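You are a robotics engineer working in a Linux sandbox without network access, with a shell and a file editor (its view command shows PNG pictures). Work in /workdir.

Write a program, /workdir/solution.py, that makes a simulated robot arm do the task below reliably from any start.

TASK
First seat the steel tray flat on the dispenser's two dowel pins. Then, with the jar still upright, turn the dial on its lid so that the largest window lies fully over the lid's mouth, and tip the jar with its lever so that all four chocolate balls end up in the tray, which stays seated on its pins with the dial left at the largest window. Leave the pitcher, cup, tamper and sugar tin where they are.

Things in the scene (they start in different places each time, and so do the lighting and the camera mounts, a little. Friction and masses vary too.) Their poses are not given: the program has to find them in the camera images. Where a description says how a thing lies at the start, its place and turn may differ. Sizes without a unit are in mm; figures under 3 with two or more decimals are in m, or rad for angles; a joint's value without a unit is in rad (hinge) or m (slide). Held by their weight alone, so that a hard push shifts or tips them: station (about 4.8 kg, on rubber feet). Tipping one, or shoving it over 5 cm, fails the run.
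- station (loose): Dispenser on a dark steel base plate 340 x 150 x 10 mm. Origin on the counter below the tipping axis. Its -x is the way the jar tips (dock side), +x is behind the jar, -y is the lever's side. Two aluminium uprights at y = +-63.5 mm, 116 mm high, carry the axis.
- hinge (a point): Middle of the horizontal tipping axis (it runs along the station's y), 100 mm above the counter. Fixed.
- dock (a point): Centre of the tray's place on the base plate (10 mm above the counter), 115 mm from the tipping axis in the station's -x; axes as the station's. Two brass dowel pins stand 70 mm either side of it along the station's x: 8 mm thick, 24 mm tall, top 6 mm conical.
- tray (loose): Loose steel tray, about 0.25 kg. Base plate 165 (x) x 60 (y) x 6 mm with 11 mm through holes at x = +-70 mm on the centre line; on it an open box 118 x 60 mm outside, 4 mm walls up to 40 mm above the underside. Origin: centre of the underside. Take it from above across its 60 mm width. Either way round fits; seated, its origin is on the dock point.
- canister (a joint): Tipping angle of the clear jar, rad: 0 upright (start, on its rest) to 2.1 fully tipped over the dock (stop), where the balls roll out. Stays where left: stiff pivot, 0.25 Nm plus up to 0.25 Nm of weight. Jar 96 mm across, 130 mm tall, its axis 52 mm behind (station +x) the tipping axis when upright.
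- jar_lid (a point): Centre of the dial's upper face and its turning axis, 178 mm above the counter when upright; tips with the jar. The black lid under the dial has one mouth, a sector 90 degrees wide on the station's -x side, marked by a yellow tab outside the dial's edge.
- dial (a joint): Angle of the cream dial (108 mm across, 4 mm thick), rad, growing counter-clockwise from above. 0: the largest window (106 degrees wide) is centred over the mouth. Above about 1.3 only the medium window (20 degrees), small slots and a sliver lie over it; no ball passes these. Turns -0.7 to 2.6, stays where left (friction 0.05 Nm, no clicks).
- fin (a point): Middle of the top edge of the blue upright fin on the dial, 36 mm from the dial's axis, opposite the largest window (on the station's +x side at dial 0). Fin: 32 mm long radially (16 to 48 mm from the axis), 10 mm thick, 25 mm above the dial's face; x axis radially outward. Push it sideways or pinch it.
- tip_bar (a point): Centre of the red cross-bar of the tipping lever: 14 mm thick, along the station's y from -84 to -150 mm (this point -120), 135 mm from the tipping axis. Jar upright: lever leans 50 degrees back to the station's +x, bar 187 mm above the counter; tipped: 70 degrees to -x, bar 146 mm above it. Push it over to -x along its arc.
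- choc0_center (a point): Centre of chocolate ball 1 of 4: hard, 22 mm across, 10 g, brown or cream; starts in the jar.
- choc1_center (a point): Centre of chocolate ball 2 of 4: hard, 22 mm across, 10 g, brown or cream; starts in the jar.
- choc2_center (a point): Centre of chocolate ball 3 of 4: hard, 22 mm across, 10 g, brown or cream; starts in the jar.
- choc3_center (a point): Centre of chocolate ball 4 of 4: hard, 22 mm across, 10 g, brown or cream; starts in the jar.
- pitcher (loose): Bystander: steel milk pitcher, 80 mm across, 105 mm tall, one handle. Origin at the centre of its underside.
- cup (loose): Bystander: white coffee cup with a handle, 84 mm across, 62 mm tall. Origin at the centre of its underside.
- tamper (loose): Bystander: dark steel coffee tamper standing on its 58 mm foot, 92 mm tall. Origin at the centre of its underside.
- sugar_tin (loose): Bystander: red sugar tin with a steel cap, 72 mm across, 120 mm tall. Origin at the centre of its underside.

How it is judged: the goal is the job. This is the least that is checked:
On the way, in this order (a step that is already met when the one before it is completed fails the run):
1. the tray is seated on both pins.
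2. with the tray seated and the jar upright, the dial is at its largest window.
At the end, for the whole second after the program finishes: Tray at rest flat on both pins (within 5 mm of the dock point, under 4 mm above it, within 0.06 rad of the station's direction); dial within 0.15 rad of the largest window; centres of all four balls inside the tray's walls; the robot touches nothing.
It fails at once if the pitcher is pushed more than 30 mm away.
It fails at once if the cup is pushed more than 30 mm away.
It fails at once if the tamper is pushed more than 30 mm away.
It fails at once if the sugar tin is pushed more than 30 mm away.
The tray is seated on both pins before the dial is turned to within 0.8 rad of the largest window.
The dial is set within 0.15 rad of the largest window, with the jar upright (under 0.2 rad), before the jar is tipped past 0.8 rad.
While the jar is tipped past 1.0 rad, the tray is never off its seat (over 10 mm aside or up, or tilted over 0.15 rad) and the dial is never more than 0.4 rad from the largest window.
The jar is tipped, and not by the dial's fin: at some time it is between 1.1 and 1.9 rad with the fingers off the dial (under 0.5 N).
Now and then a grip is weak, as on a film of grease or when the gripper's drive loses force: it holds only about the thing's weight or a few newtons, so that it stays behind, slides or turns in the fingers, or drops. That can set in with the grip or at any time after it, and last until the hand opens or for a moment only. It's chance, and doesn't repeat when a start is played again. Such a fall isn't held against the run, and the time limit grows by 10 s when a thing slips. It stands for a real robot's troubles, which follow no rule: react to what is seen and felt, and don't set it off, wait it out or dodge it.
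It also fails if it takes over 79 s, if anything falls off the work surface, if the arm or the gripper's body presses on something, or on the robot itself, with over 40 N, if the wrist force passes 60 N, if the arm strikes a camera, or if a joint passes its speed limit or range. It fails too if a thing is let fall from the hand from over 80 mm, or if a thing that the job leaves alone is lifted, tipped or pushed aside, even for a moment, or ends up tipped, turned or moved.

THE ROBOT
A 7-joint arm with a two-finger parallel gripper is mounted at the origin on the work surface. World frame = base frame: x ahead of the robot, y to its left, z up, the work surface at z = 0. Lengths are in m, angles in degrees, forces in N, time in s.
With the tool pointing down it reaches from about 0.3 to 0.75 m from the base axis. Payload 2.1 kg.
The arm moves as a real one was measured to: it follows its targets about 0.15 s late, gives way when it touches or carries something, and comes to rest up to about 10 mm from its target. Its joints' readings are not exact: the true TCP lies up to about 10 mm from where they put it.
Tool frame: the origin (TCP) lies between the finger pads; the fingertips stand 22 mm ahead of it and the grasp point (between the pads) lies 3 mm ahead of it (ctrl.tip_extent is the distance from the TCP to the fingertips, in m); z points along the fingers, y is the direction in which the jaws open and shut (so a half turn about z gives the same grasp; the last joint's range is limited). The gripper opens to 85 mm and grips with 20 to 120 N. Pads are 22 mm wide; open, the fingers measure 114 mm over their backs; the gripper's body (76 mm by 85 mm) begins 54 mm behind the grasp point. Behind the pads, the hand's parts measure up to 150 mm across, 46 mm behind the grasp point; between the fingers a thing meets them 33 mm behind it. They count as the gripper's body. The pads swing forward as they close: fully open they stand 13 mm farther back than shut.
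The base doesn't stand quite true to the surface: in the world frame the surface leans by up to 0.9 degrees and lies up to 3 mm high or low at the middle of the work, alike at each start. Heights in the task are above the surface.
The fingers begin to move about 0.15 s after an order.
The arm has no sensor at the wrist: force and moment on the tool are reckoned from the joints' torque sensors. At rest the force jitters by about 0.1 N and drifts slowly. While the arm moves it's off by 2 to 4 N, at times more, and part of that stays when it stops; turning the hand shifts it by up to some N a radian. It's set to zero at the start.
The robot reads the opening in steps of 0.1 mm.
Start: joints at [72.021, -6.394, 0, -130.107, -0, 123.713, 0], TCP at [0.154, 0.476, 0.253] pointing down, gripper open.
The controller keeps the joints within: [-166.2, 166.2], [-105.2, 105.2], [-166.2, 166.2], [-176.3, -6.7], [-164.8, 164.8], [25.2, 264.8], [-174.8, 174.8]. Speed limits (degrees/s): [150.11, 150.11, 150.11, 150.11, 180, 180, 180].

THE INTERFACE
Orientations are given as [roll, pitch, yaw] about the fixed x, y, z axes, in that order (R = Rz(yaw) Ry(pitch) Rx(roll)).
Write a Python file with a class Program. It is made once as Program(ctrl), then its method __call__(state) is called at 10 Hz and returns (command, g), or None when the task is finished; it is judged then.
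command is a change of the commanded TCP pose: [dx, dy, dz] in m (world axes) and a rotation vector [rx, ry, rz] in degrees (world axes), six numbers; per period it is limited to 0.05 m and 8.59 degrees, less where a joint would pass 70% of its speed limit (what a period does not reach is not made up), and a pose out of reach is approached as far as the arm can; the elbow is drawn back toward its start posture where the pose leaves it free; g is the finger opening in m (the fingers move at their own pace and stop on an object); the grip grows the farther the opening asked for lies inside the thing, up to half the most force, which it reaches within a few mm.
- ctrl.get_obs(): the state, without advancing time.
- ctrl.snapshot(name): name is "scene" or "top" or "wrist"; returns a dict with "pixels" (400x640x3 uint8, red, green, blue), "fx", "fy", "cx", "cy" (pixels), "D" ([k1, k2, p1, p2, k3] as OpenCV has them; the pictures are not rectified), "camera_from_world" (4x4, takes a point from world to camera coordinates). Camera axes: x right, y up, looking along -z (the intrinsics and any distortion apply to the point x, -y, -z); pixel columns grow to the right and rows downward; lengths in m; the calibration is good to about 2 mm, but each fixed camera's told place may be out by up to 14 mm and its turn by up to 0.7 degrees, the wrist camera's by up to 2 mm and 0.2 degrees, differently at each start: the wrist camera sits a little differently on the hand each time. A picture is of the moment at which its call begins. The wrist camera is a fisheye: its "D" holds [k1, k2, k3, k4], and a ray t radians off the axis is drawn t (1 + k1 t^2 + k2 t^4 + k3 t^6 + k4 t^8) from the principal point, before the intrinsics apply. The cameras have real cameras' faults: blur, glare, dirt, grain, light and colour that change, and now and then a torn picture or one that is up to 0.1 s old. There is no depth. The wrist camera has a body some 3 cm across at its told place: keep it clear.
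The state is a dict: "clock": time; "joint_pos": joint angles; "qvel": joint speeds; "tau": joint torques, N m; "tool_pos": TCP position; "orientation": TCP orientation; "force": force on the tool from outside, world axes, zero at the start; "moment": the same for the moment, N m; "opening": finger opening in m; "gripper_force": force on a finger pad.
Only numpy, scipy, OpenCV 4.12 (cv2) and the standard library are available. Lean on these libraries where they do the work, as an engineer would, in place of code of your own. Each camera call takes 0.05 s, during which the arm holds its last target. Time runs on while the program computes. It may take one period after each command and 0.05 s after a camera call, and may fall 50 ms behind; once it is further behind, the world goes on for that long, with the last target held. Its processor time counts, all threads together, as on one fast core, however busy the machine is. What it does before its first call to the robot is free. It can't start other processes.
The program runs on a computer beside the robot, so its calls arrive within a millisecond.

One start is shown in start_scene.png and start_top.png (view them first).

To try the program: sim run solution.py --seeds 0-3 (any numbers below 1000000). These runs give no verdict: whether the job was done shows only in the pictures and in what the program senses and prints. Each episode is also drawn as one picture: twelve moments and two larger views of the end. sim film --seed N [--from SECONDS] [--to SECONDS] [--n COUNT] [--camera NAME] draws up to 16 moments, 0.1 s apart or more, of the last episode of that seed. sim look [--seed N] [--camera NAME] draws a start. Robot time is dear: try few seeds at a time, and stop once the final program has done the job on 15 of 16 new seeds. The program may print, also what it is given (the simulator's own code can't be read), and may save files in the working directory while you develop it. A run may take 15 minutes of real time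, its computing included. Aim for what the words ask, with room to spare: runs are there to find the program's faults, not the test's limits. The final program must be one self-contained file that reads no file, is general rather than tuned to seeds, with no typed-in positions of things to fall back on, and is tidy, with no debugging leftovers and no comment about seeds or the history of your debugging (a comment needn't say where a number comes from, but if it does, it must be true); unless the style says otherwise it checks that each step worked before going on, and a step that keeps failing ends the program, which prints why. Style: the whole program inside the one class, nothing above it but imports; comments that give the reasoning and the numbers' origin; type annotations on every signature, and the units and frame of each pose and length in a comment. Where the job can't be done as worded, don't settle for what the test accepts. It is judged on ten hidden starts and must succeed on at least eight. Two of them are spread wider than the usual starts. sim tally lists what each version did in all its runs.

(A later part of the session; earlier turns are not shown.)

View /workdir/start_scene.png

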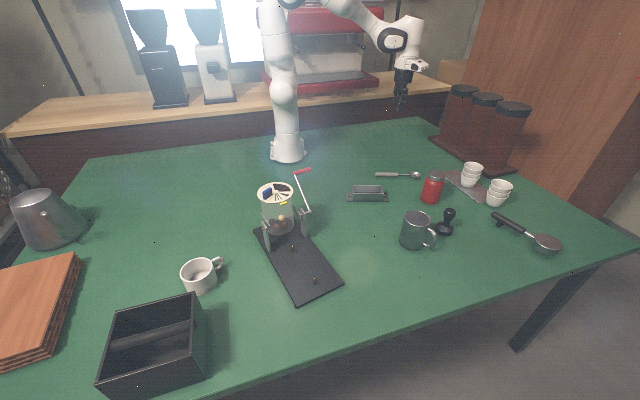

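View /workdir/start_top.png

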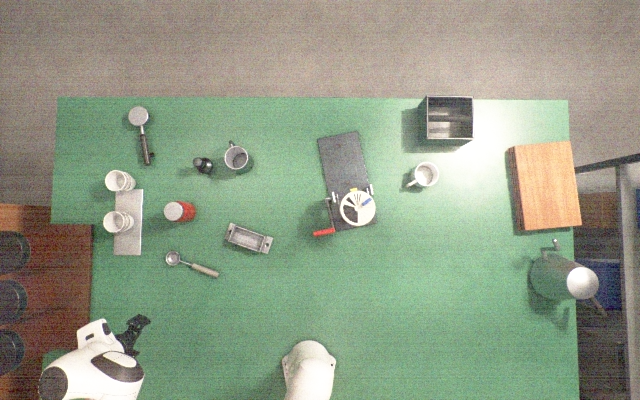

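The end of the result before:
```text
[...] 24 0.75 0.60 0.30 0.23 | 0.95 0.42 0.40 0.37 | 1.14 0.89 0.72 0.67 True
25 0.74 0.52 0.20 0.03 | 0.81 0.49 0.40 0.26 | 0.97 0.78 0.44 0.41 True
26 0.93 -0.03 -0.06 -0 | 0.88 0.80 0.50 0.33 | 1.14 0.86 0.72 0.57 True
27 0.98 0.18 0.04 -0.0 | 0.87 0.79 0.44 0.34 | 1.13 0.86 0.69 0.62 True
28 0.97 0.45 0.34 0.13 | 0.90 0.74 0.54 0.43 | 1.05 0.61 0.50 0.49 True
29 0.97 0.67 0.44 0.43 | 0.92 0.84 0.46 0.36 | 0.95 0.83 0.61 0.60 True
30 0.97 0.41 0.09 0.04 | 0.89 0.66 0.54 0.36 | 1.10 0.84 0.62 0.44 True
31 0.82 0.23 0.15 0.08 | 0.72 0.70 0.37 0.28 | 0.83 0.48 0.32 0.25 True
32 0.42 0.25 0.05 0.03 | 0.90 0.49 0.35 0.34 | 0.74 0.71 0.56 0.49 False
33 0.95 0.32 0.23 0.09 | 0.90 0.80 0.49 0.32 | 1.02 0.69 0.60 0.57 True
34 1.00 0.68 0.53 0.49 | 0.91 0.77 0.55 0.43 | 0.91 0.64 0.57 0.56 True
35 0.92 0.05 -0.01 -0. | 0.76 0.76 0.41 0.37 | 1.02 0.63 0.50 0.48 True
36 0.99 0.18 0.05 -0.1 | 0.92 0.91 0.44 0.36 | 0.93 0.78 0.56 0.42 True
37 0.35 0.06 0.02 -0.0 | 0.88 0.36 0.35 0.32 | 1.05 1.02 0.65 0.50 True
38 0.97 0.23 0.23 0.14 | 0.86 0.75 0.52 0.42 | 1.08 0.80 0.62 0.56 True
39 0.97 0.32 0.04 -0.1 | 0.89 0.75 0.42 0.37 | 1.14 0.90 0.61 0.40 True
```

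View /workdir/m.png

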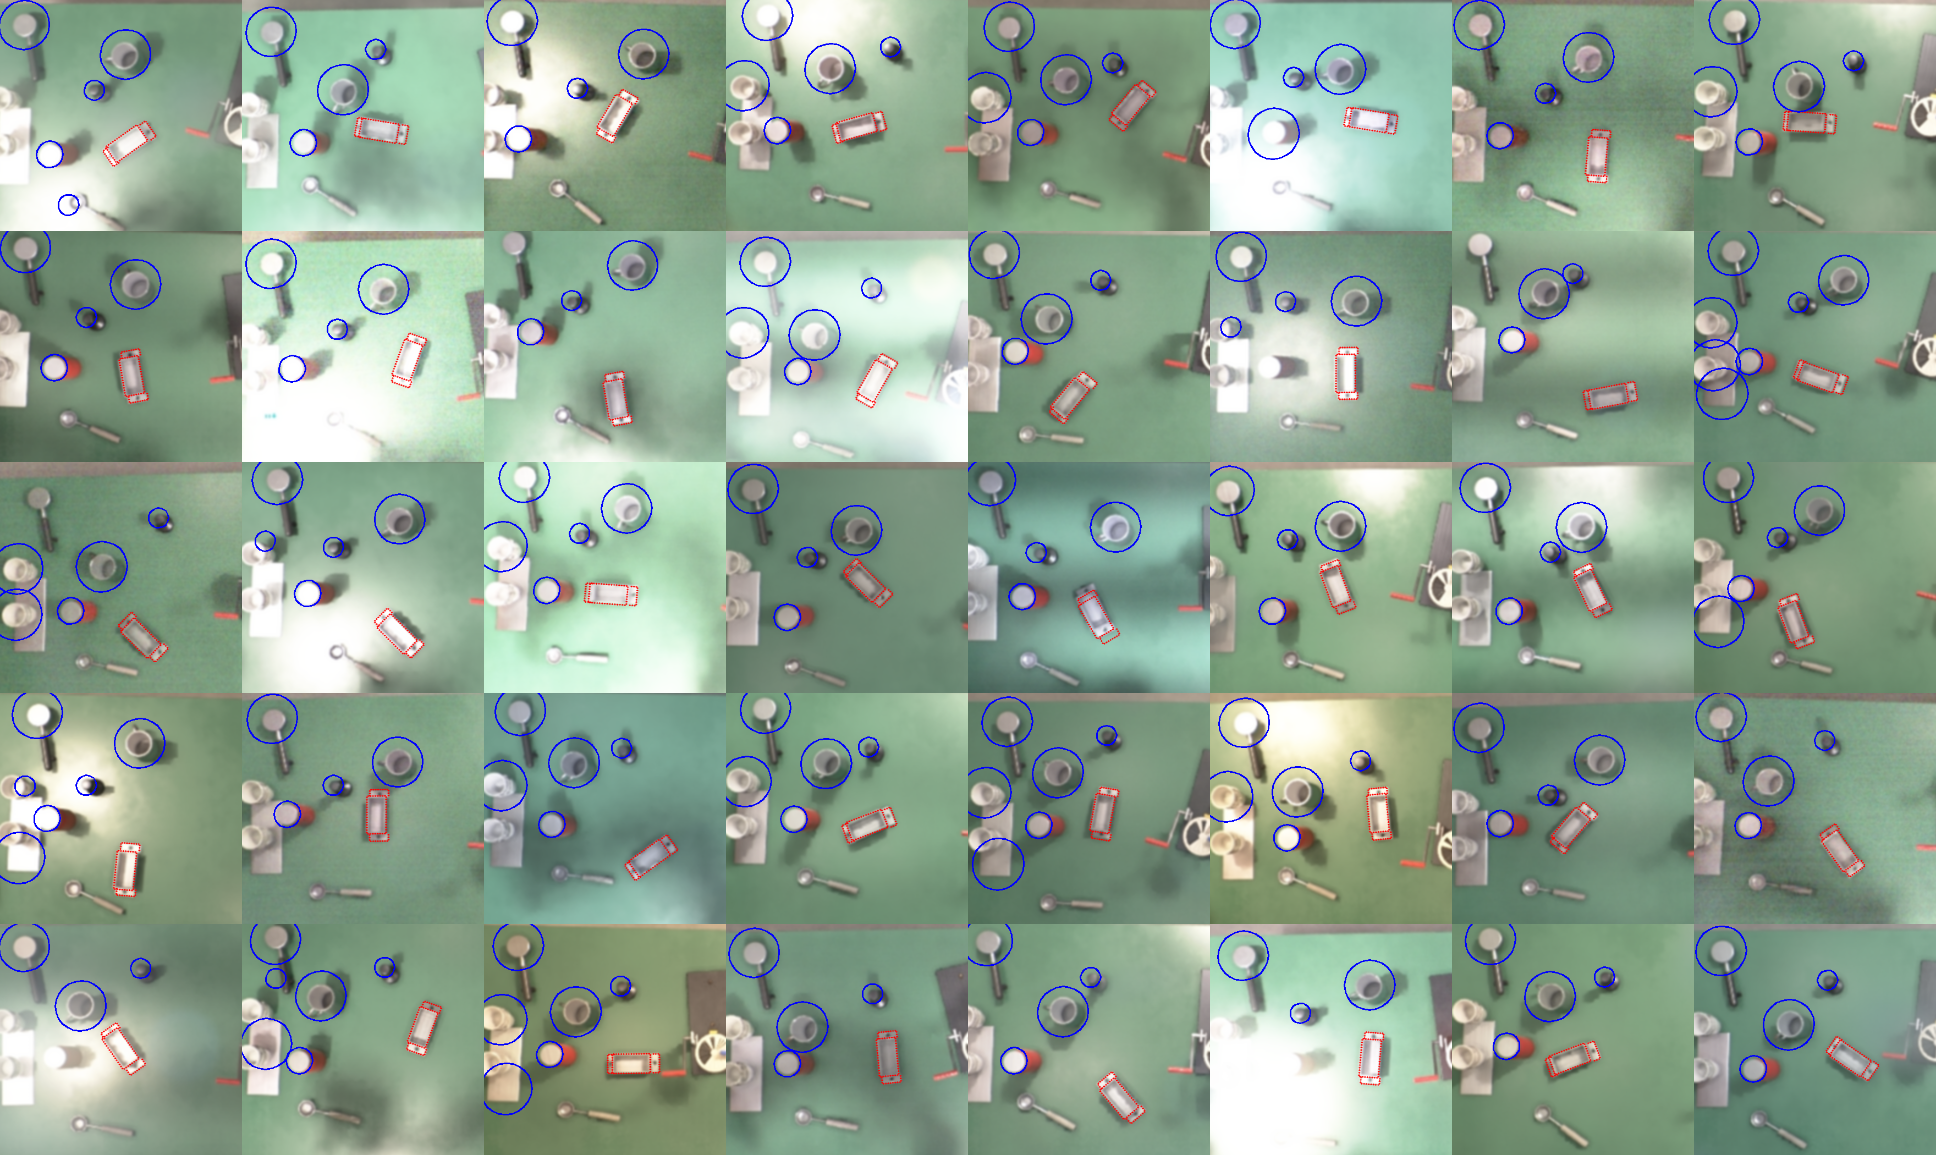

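```bash
cd /workdir; time sim run dev.py --seeds 7,11,34,38
```

```text
seed 7: ran (56.94 s, 0.94 s of it while the program computed)
  peaks (forces smoothed over 0.04 s; joint_speed as a share of its limit): {'wrist_N': 13.79, 'joint_speed': 0.52}
  printed:
    data/r1663243_13452.pkl
      by [[467, 501, 38], [839, 582, 75], [638, 375, 75], [650, -420, 75], [728, 219, 30]] True
        4.4 [9] station_shape 0.62 [615.1 -41.5   7.1] [  0.95   0.47 171.39]
        4.4 [9] station_shape 0.47 [617.5 -41.9   1.3] [ -0.7    0.29 171.66]
        8.3 [12] tray_shape 0.73 [555.1 367.4   5.3] [  0.17  -0.4  -89.15]
        8.3 [12] tray_shape 0.48 [554.9 381.5   3.9] [  0.14   0.53 -89.18]
      by [[486, 502, 38], [657, 370, 75], [669, 217, 30], [375, 223, 30]] False
      8.3 s: sliding the tray clear of its neighbour
       13.8 [15] tray_shape 0.79 [504.4 365.3   5.4] [  0.18  -0.25 -89.62]
       13.8 [15] tray_shape 0.52 [504.2 379.4   4.2] [  0.08   0.05 -89.66]
       15.2 [18] tray_shape 0.61 [499.9 368.9   4.7] [  0.43  -1.16 -89.28]
       18.8 [21] tray_shape 0.61 [500.5 369.2  37. ] [  0.74  -1.14 -89.2 ]
      carry z 0.175 38 True
       24.6 [24] tray_shape 0.63 [752.8 -61.6  57.1] [-0.94 -0.18 -8.33]
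       24.6 [24] dock_shape 0.70 [614.9 -39.4   4.6] [  1.03   0.62 171.74]
       26.2 [27] tray_shape 0.63 [725.7 -54.8  46.6] [-1.06 -0.59 -8.35]
       26.2 [27] dock_shape 0.77 [615.  -38.6   4.8] [  1.03   0.71 171.94]
       30.8 [30] tray_shape 0.75 [731.3 -61.   18. ] [-1.24 -0.35 -8.25]
       30.8 [30] tray_shape 0.51 [720.  -59.9  15.9] [-1.97  3.39 -8.58]
       30.8 [30] dock_shape 0.61 [615.  -44.2   5.9] [  1.09   0.65 172.07]
     30.8 s: the tray is seated
       33.3 [33] dial_shape 0.79 [563.8 -27.9 185.2] [  0.78  -1.11 -95.8 ]
       40.7 [36] dial_shape 0.80 [564.5 -29.3 184.1] [  1.43   0.64 174.31]
     40.7 s: the dial is at 0.039 rad
      tip 0.0250000000000003
       55.4 [42] tray_shape 0.73 [731.  -60.3  19.5] [-0.92 -0.32 -8.17]
       55.4 [42] tray_shape 0.47 [713.9 -57.8  20.4] [-0.97 -0.05 -8.44]
       55.4 [42] dial_shape 0.70 [563.9 -30.6 184.4] [  1.38  -0.56 174.56]
       55.4 [42] dock_shape 0.57 [618.  -42.6   3.9] [  1.07   0.69 171.67]
     55.4 s: 4 of 4 balls are in the tray
     55.4 s: done
seed 11: ran (51.04 s, 0.69 s of it while the program computed)
  peaks (forces smoothed over 0.04 s; joint_speed as a share of its limit): {'wrist_N': 18.08, 'joint_speed': 0.54}
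  printed:
    data/r1663253_13451.pkl
      by [[485, 468, 38], [821, 585, 75], [593, 426, 75], [737, 255, 30]] True
        3.9 [9] station_shape 0.63 [501.2 -44.3   6.1] [  0.98   0.57 165.18]
        3.9 [9] station_shape 0.23 [511.3 -32.6  -5.8] [  0.46   0.4  161.54]
        6.8 [12] tray_shape 0.68 [484.5 254.6   5.5] [  0.07  -0.95 -25.98]
        6.8 [12] tray_shape 0.37 [462.3 265.4   0.7] [  0.37  -0.05 -24.77]
      by [[512, 465, 38], [623, 429, 75], [653, 291, 30], [497, 45, 30]] False
        8.5 [15] tray_shape 0.59 [480.5 257.8   3.3] [ -0.04  -0.99 -25.74]
       12.2 [18] tray_shape 0.58 [477.1 258.7  26.9] [  0.11   1.58 -25.93]
      carry z 0.084 30 True
       16.5 [21] tray_shape 0.59 [633.8 -79.5  56.7] [ -0.89  -0.31 -15.06]
       16.5 [21] dock_shape 0.51 [503.1 -43.1   3.2] [  0.93   0.38 165.64]
       18.1 [24] tray_shape 0.58 [613.7 -69.5  44.9] [ -0.91  -0.52 -14.32]
       18.1 [24] dock_shape 0.63 [503.3 -42.2   4. ] [  0.93   0.42 165.9 ]
       22.6 [27] tray_shape 0.76 [616.3 -74.7  16.8] [ -0.56  -0.86 -14.06]
       22.6 [27] tray_shape 0.45 [634.3 -77.   16.5] [  2.68  -8.78 -13.74]
       22.6 [27] dock_shape 0.58 [502.4 -44.5  13.1] [  1.04   0.47 165.52]
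     22.6 s: the tray is seated
       25.0 [30] dial_shape 0.85 [450.6 -25.9 184.3] [ -0.34  -1.19 -58.1 ]
       34.4 [33] dial_shape 0.82 [453.9 -28.2 183.2] [  1.31   0.41 165.  ]
     34.4 s: the dial is at -0.009 rad
      tip -0.034999999999999754
       49.4 [39] tray_shape 0.78 [613.4 -73.7  17.4] [ -0.55  -0.63 -14.16]
       49.4 [39] tray_shape 0.51 [600.8 -70.3  16.2] [ -0.19   0.79 -13.96]
       49.4 [39] dial_shape 0.81 [450.1 -28.4 183.4] [  1.2    0.3  164.75]
       49.4 [39] dock_shape 0.55 [504.8 -46.8   4.1] [  1.1    0.46 165.11]
     49.4 s: 4 of 4 balls are in the tray
     49.4 s: done
seed 34: ran (47.12 s, 0.97 s of it while the program computed)
  peaks (forces smoothed over 0.04 s; joint_speed as a share of its limit): {'wrist_N': 14.4, 'joint_speed': 0.46}
  printed:
    data/r1663206_13453.pkl
      by [[506, 453, 38], [635, 390, 75], [620, -462, 75], [833, 576, 75], [794, -441, 75], [401, 582, 75], [875, -438, 75], [722, 261, 30], [827, -570, 30]] True
        3.7 [9] station_shape 0.52 [580.9 -26.8   6.6] [   1.44   -0.11 -175.  ]
        3.7 [9] station_shape 0.23 [610.5 -24.4  -1.3] [  -0.34    0.24 -174.72]
        5.2 [12] tray_shape 0.75 [499.  239.6   4. ] [ 0.13  0.73 93.04]
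        5.2 [12] tray_shape 0.45 [500.5 212.7   3.4] [ 0.28 -0.35 93.27]
      by [[517, 450, 38], [634, 399, 30]] False
        7.0 [15] tray_shape 0.56 [496.2 243.7   4.4] [-0.06  0.59 93.44]
       10.7 [18] tray_shape 0.55 [495.1 244.4  36.5] [-0.21 -0.04 93.41]
      carry z 0.084 32 True
       14.8 [21] tray_shape 0.54 [719.9 -15.3  56.7] [-1.29  0.26  4.7 ]
       14.8 [21] dock_shape 0.62 [582.6 -24.4   2.4] [   1.48   -0.09 -174.81]
       16.4 [24] tray_shape 0.58 [695.7 -11.8  43.2] [-1.3   0.03  5.09]
       16.4 [24] dock_shape 0.61 [582.5 -23.5   2.4] [   1.47   -0.06 -174.76]
       20.9 [27] tray_shape 0.77 [699.2 -18.5  17.6] [-0.74 -0.2   4.47]
       20.9 [27] tray_shape 0.47 [674.4 -21.4  17.8] [-2.35  4.03  3.96]
       20.9 [27] dock_shape 0.64 [586.9 -28.8   1.7] [   1.52   -0.05 -174.86]
     20.9 s: the tray is seated
       23.3 [30] dial_shape 0.80 [529.7 -24.2 185.2] [  0.3   -1.45 -89.63]
       30.6 [33] dial_shape 0.79 [531.7 -26.4 184. ] [   1.65    0.03 -174.39]
     30.6 s: the dial is at 0.008 rad
      tip 2.7755575615628914e-16
       45.6 [39] tray_shape 0.77 [697.9 -17.8  18.2] [-1.17 -0.22  4.49]
       45.6 [39] tray_shape 0.49 [681.3 -18.7  16.8] [-0.76  0.19  4.23]
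       45.6 [39] dial_shape 0.75 [530.4 -27.  184.7] [   1.15   -0.83 -175.53]
       45.6 [39] dock_shape 0.62 [585.1 -27.6   2.6] [   1.54    0.03 -174.94]
     45.6 s: 4 of 4 balls are in the tray
     45.6 s: done
seed 38: ran (54.76 s, 0.76 s of it while the program computed)
  peaks (forces smoothed over 0.04 s; joint_speed as a share of its limit): {'wrist_N': 7.93, 'joint_speed': 0.59}
  printed:
    data/r1663220_13455.pkl
      by [[524, 522, 38], [611, -411, 75], [851, 597, 75], [674, 402, 75], [812, -435, 75], [740, 246, 30], [836, -552, 30]] True
        4.8 [9] station_shape 0.42 [ 568.8 -262.     2.9] [  -0.52    0.44 -175.22]
        4.8 [9] station_shape 0.22 [ 627.3 -257.2    7.3] [  -0.76    0.39 -175.16]
        8.7 [12] tray_shape 0.75 [496.  343.6   6.4] [  0.45  -0.73 -66.41]
        8.7 [12] tray_shape 0.43 [485.5 365.1   1. ] [ -0.48   0.24 -66.78]
      by [[523, 500, 38], [685, 389, 75], [667, 269, 30]] False
       10.1 [15] tray_shape 0.49 [491.5 347.    5.3] [  0.15  -0.55 -66.17]
       13.5 [18] tray_shape 0.45 [490.1 348.9  30.3] [  0.38   0.82 -66.54]
      carry z 0.08 44 True
       19.3 [21] tray_shape 0.59 [ 708.  -252.2   51.8] [ 0.8  -0.3   5.03]
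       19.3 [21] dock_shape 0.48 [ 572.  -257.3    5. ] [  -0.27    0.41 -175.42]
       20.8 [24] tray_shape 0.59 [ 683.7 -247.3   47.7] [ 0.45 -0.3   4.56]
       20.8 [24] dock_shape 0.65 [ 572.  -257.1    5.5] [  -0.27    0.37 -175.26]
       25.5 [27] tray_shape 0.77 [ 686.9 -251.9   19.7] [-1.    0.55  4.22]
       25.5 [27] tray_shape 0.51 [ 675.1 -253.4   18.3] [-1.81  3.78  3.92]
       25.5 [27] dock_shape 0.63 [ 569.4 -260.2   10.6] [  -0.26    0.28 -175.52]
     25.5 s: the tray is seated
       27.8 [30] dial_shape 0.78 [ 516.9 -258.7  187.3] [ -0.05  -1.27 -65.37]
       35.8 [33] dial_shape 0.62 [ 519.6 -259.6  186.4] [ -0.33   0.27 169.48]
     35.8 s: the dial is at -0.262 rad
       41.5 [36] dial_shape 0.67 [ 519.6 -259.6  186.5] [ -0.22   0.16 170.69]
     41.5 s: the dial is at -0.241 rad
       47.4 [39] dial_shape 0.62 [ 519.6 -259.6  186.4] [ -0.3    0.2  170.36]
     47.4 s: the dial is at -0.246 rad
       53.2 [42] dial_shape 0.67 [ 519.6 -259.6  186.4] [ -0.24   0.16 170.48]
     53.2 s: the dial is at -0.244 rad
     53.2 s: stopping: the dial is not at its largest window after four tries
seed 7 drawn, picture: /workdir/pics/film_8_7.png
seed 11 drawn, picture: /workdir/pics/film_8_11.png
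seed 34 drawn, picture: /workdir/pics/film_8_34.png
seed 38 drawn, picture: /workdir/pics/film_8_38.png
4 run

real	1m20.356s
user	0m0.027s
sys	0m0.009s
```

```bash
cd /workdir; python3 show.py data/r1663220_13455.pkl; cp m.png m2.png;  python3 show.py data/r1663220_13455.pkl t 28 40 | awk 'NR%2'; python3 show.py data/r1663253_13451.pkl
```

View /workdir/m2.png

View /workdir/m.png

```text
28.06 [ 517.61 -238.72  270.48] e [-5.7 18.3  3.1] [ 0.4  0.2 -5. ] tr [  6.1 -13.   -1.2] F [0.8 0.7 1. ] g 34 85.0 0.0
28.26 [ 526.37 -271.92  264.89] e [-11.9  37.3   8.4] [  0.5  -0.1 -11.8] tr [ 4.6 -7.7 -0.3] F [ 1.   2.2 -0.5] g 34 65.8 0.0
28.46 [ 530.87 -288.98  262.02] e [-9.9 22.7  4.5] [ 0.4 -0.2 -8.9] tr [-2.9  0.4  1.5] F [1.3 0.6 1. ] g 34 35.7 0.0
28.66 [ 530.87 -288.98  252.51] e [-2.7  4.3  8.1] [ 0.2 -0.2 -1.9] tr [ 2.7 -6.  -4.5] F [-1.   0.8  1.9] g 34 34.0 0.0
28.86 [ 530.87 -288.98  233.34] e [-0.4  2.1 20.6] [0.  0.1 0.3] tr [ 2.9 -6.5 -2.6] F [0.4 0.2 2.3] g 34 34.0 0.0
29.06 [ 530.87 -288.98  218.56] e [-0.   0.4 16.7] [0.1 0.4 0.6] tr [ 3.3 -5.7 -0.9] F [1.  0.6 2. ] g 34 34.0 0.0
29.26 [ 530.87 -288.98  217.02] e [ 0.3 -0.4  1.6] [0.1 0.4 0.6] tr [-0.1  0.4  3.2] F [-0.5  0.5  0.3] g 34 34.0 0.0
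29.46 [ 530.87 -288.98  217.02] e [ 1.  -0.7 -1.2] [-0.   0.1  0.6] tr [-0.4  0.6  2.6] F [-0.2  1.7  1.1] g 34 34.0 0.0
29.66 [ 530.87 -288.98  217.02] e [ 0.1 -0.2 -0.9] [-0.1  0.   0.4] tr [-5.5  3.1  4.2] F [0.7 1.8 1.7] g 13 34.0 0.0
29.86 [ 530.87 -288.98  217.02] e [-0.3  0.  -0.4] [-0.1  0.   0.3] tr [-0.9  0.9  2.5] F [0.9 1.3 1.6] g 13 13.8 0.0
30.06 [ 530.67 -289.07  217.02] e [-0.1  0.1 -0.4] [-0.  -0.   0.5] tr [-2.1  1.4  3.2] F [0.4 1.5 1.4] g 13 13.0 0.0
30.26 [ 529.15 -289.71  217.02] e [ 1.4  0.7 -0.4] [-0.   0.   3.1] tr [-0.6  0.5  3.3] F [0.3 2.2 1.2] g 13 13.0 0.2
30.46 [ 526.23 -290.71  217.02] e [ 4.   1.7 -0.4] [0.1 0.  6.4] tr [-0.6  0.5  3.3] F [0.9 1.8 0.8] g 13 13.0 0.6
30.66 [ 522.07 -291.65  217.  ] e [ 6.   1.9 -0.3] [0.1 0.  9.4] tr [-0.6  0.6  3.3] F [ 3.6  2.  -0.8] g 13 13.0 0.6
30.86 [ 516.87 -292.07  216.97] e [ 7.4  1.4 -0.3] [ 0.1  0.1 11.9] tr [-0.5  0.7  3.3] F [2.6 2.7 0.4] g 13 13.0 0.6
31.06 [ 510.96 -291.59  216.91] e [ 8.8  0.1 -0.2] [ 0.   0.1 13.8] tr [-0.5  0.8  3.3] F [1.6 0.2 0.2] g 13 13.0 0.6
31.26 [ 504.79 -289.92  216.82] e [ 9.7 -1.8 -0. ] [-0.1  0.1 15.1] tr [-0.4  0.8  3.3] F [ 3.5  1.2 -0.9] g 13 13.0 0.6
31.46 [ 498.83 -287.    216.71] e [ 9.9 -3.6  0.1] [-0.1  0.1 15.9] tr [-0.3  0.9  3.3] F [2.  0.3 1.4] g 13 13.0 0.6
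31.66 [ 493.55 -282.98  216.58] e [ 9.5 -5.4  0.2] [-0.2  0.1 16.1] tr [-2.5 -3.2  3.4] F [ 2.2  0.8 -0.4] g 13 13.0 0.6
31.86 [ 489.29 -278.2   216.45] e [ 8.4 -6.9  0.4] [-0.3  0.  15.7] tr [-2.5 -3.2  3.4] F [ 0.9 -0.4  0.1] g 13 13.0 0.6
32.06 [ 486.22 -273.14  216.32] e [ 7.  -7.7  0.5] [-0.3 -0.  14.7] tr [-2.5 -3.3  3.5] F [ 1.9  0.3 -0.9] g 13 13.0 0.6
32.26 [ 484.27 -268.3   216.2 ] e [ 5.4 -7.9  0.6] [-0.4 -0.1 13.1] tr [-1.9 -2.3  3.5] F [ 2.1 -0.7  0.3] g 13 13.0 0.6
32.46 [ 483.25 -264.16  216.11] e [ 4.  -7.1  0.7] [-0.4 -0.1 10.9] tr [-6.1  0.4  4.2] F [-0.2 -2.4 -0.4] g 13 13.0 0.6
32.66 [ 482.84 -261.11  216.04] e [ 2.5 -5.2  0.7] [-0.3 -0.1  8.2] tr [-7.5  1.   4.5] F [ 0.5  0.5 -0.6] g 13 13.0 0.6
32.86 [ 482.73 -259.46  216.01] e [ 1.6 -3.3  0.7] [-0.2 -0.1  4.9] tr [-7.5  1.2  4.4] F [ 0.5 -2.1 -0.1] g 13 13.0 0.5
33.06 [ 482.72 -259.24  216.  ] e [ 0.8 -2.   0.8] [-0.2 -0.2  1.2] tr [-6.1  4.5  4.3] F [ 0.4 -1.3  0.8] g 13 13.0 0.5
33.26 [ 482.72 -259.24  216.  ] e [ 0.2 -1.6  0.7] [-0.2 -0.2 -0.4] tr [-4.1  3.2  1.3] F [ 0.2 -1.3  0.1] g 13 13.0 0.5
33.46 [ 482.72 -259.24  216.  ] e [ 0.1 -1.5  0.7] [-0.1 -0.2 -0.6] tr [-0.8  3.  -1.7] F [-0.2 -1.2 -0. ] g 13 13.0 0.5
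33.66 [ 482.72 -259.24  216.  ] e [ 0.1 -1.4  0.6] [-0.1 -0.2 -0.6] tr [-0.1  3.5 -1.6] F [-0.2 -1.1  0.2] g 34 13.0 0.5
33.86 [ 482.72 -259.24  216.  ] e [ 0.3 -0.5 -0.1] [-0.1 -0.1 -0.5] tr [-1.5  2.7 -0.1] F [-0.1 -0.6 -0. ] g 34 18.9 0.0
34.06 [ 482.72 -259.24  216.  ] e [ 0.2  0.3 -1. ] [-0.   0.1 -0.3] tr [-5.   3.9  4.8] F [-0.2 -0.1 -0.1] g 34 34.0 0.0
34.26 [ 482.72 -259.24  235.31] e [  0.1   0.4 -19.7] [-0.   0.  -0.2] tr [-6.2  0.1 10.5] F [ 0.1 -0.5 -0.9] g 34 34.0 0.0
34.46 [ 482.72 -259.24  251.  ] e [  1.   -0.2 -19.9] [-0.1 -0.1 -0.1] tr [-7.1 -1.2  0.7] F [ 1.2 -1.1 -1.3] g 34 34.0 0.0
34.66 [ 504.82 -260.03  257.34] e [-22.3   1.2  -5. ] [-0.5 -0.5 -0.7] tr [8.1 2.5 3.1] F [-0.2 -0.4  0.3] g 85 34.0 0.0
34.86 [ 544.23 -261.43  268.65] e [-46.1   4.3  -9.6] [-1.1 -1.  -1.2] tr [2.1 2.4 1.1] F [-3.1  0.  -0.3] g 85 54.6 0.0
35.06 [ 561.23 -262.04  273.53] e [-27.6   4.2  -2.7] [-0.9 -1.2 -0.7] tr [-4.   1.2 -0.8] F [-0.7 -0.1  0.3] g 85 82.4 0.0
35.26 [ 561.23 -262.04  273.53] e [-6.1 -0.3 -2. ] [-0.2 -0.4 -0.2] tr [5.3 2.  1.5] F [-1.9  0.3 -0.5] g 85 85.0 0.0
35.46 [ 561.23 -262.04  273.53] e [ 1.5 -1.5 -1. ] [0.2 0.1 0. ] tr [ 0.8 -2.5  4.3] F [ 0.   0.6 -0.2] g 85 85.0 0.0
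35.66 [ 561.23 -262.04  273.53] e [4.5 0.3 1.2] [0.1 0.1 0.1] tr [-1.  -3.5  4. ] F [-1.1  0.2 -0.8] g 85 85.0 0.0
36.01 [ 538.93 -259.52  269.6 ] e [24.5 -3.4  5. ] [-0.   0.3  4.4] tr [-6.4  1.9  2.5] F [0.3 1.  1.3] g 34 85.0 0.0
36.21 [ 500.27 -255.16  262.78] e [47.1 -7.   6.7] [0.2 1.1 9.7] tr [0.8 1.1 3.8] F [ 0.8  0.1 -0.6] g 34 65.8 0.0
36.41 [ 486.02 -253.56  260.27] e [27.3 -6.8  4.1] [0.5 1.5 6. ] tr [7.  0.5 4.9] F [ 1.7 -0.9  1.6] g 34 35.7 0.0
36.61 [ 486.02 -253.56  250.76] e [ 6.3 -1.6 13.2] [0.3 0.8 1.2] tr [ 4.3  0.1 -4.8] F [-0.4  1.4  0.8] g 34 34.0 0.0
36.81 [ 486.02 -253.56  231.59] e [ 0.7  1.4 21.9] [0.2 0.5 0. ] tr [ 3.  -1.6 -3.8] F [0.5 1.3 2.4] g 34 34.0 0.0
37.01 [ 486.02 -253.56  216.81] e [-1.4  1.4 15.3] [ 0.2  0.4 -0.3] tr [ 3.8 -0.6 -1.9] F [-1.   1.4  0.6] g 34 34.0 0.6
37.21 [ 486.02 -253.56  215.27] e [-1.   0.4  1.9] [ 0.1  0.2 -0.3] tr [ 3.7 -0.5 -2.6] F [ 0.7  0.2 -0.1] g 34 34.0 0.0
37.41 [ 486.02 -253.56  215.27] e [-0.2  0.  -1.7] [ 0.   0.  -0.3] tr [-4.1  3.   4.4] F [-1.5  1.   1.3] g 13 34.0 0.0
37.61 [ 486.02 -253.56  215.27] e [-0.1 -0.1 -1.1] [-0.  -0.  -0.2] tr [-4.9  1.5  4.8] F [-3.2 -1.1  1.2] g 13 28.1 0.6
37.81 [ 486.02 -253.56  215.27] e [-0.6 -0.9 -0.6] [-0.  -0.  -0.2] tr [-5.2  1.   4.9] F [-2.9  0.4  0.3] g 13 13.1 0.6
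38.01 [ 485.84 -254.62  215.26] e [-0.4  0.1 -0.6] [-0.  -0.  -1.9] tr [-0.9 -3.  -0.5] F [-3.   0.   0.2] g 13 13.0 0.6
38.21 [ 485.55 -257.19  215.25] e [-0.1  2.7 -0.6] [ 0.  -0.  -5.2] tr [-0.  -1.5 -0.4] F [-1.4  0.5  2.2] g 13 13.0 0.1
38.41 [ 485.46 -260.26  215.23] e [ 0.1  4.8 -0.5] [ 0. -0. -7.] tr [ 1.5  1.3 -0.4] F [0.2 1.4 0.1] g 13 13.0 0.0
38.61 [ 485.59 -262.84  215.22] e [ 0.   5.3 -0.5] [ 0.1 -0.1 -6.6] tr [-0.7 -2.6 -0.4] F [0.1 3.2 1. ] g 13 13.0 0.6
38.81 [ 485.71 -263.92  215.22] e [-0.1  3.1 -0.5] [ 0.  -0.1 -3.7] tr [-1.5 -3.9 -0.4] F [-0.3  3.3  0.2] g 13 13.0 0.9
39.01 [ 485.71 -263.92  215.22] e [ 0.1  2.1 -0.4] [ 0.  -0.1 -0.7] tr [-1.6 -4.9 -0.3] F [0.3 2.4 1. ] g 13 13.0 0.6
39.21 [ 485.71 -263.92  215.22] e [ 0.1  0.9 -0.5] [ 0.  -0.1  0.2] tr [-1.3 -4.5 -0.1] F [0.5 1.5 0.9] g 13 13.0 0.8
39.41 [ 485.71 -263.92  215.22] e [ 0.2  0.9 -0.5] [ 0.1 -0.1  0.4] tr [-1.6 -5.3 -0. ] F [0.5 1.5 1.1] g 13 13.0 0.6
39.61 [ 485.71 -263.92  215.22] e [ 0.1  0.8 -0.4] [ 0.1 -0.   0.4] tr [-1.7 -5.5  0.1] F [0.7 2.  0.5] g 34 13.0 0.8
39.81 [ 485.71 -263.92  215.22] e [-0.4 -1.2 -0.2] [-0.  -0.   0.2] tr [-2.5 -3.1  2.1] F [-1.2 -0.4 -0.4] g 34 33.2 0.0
```

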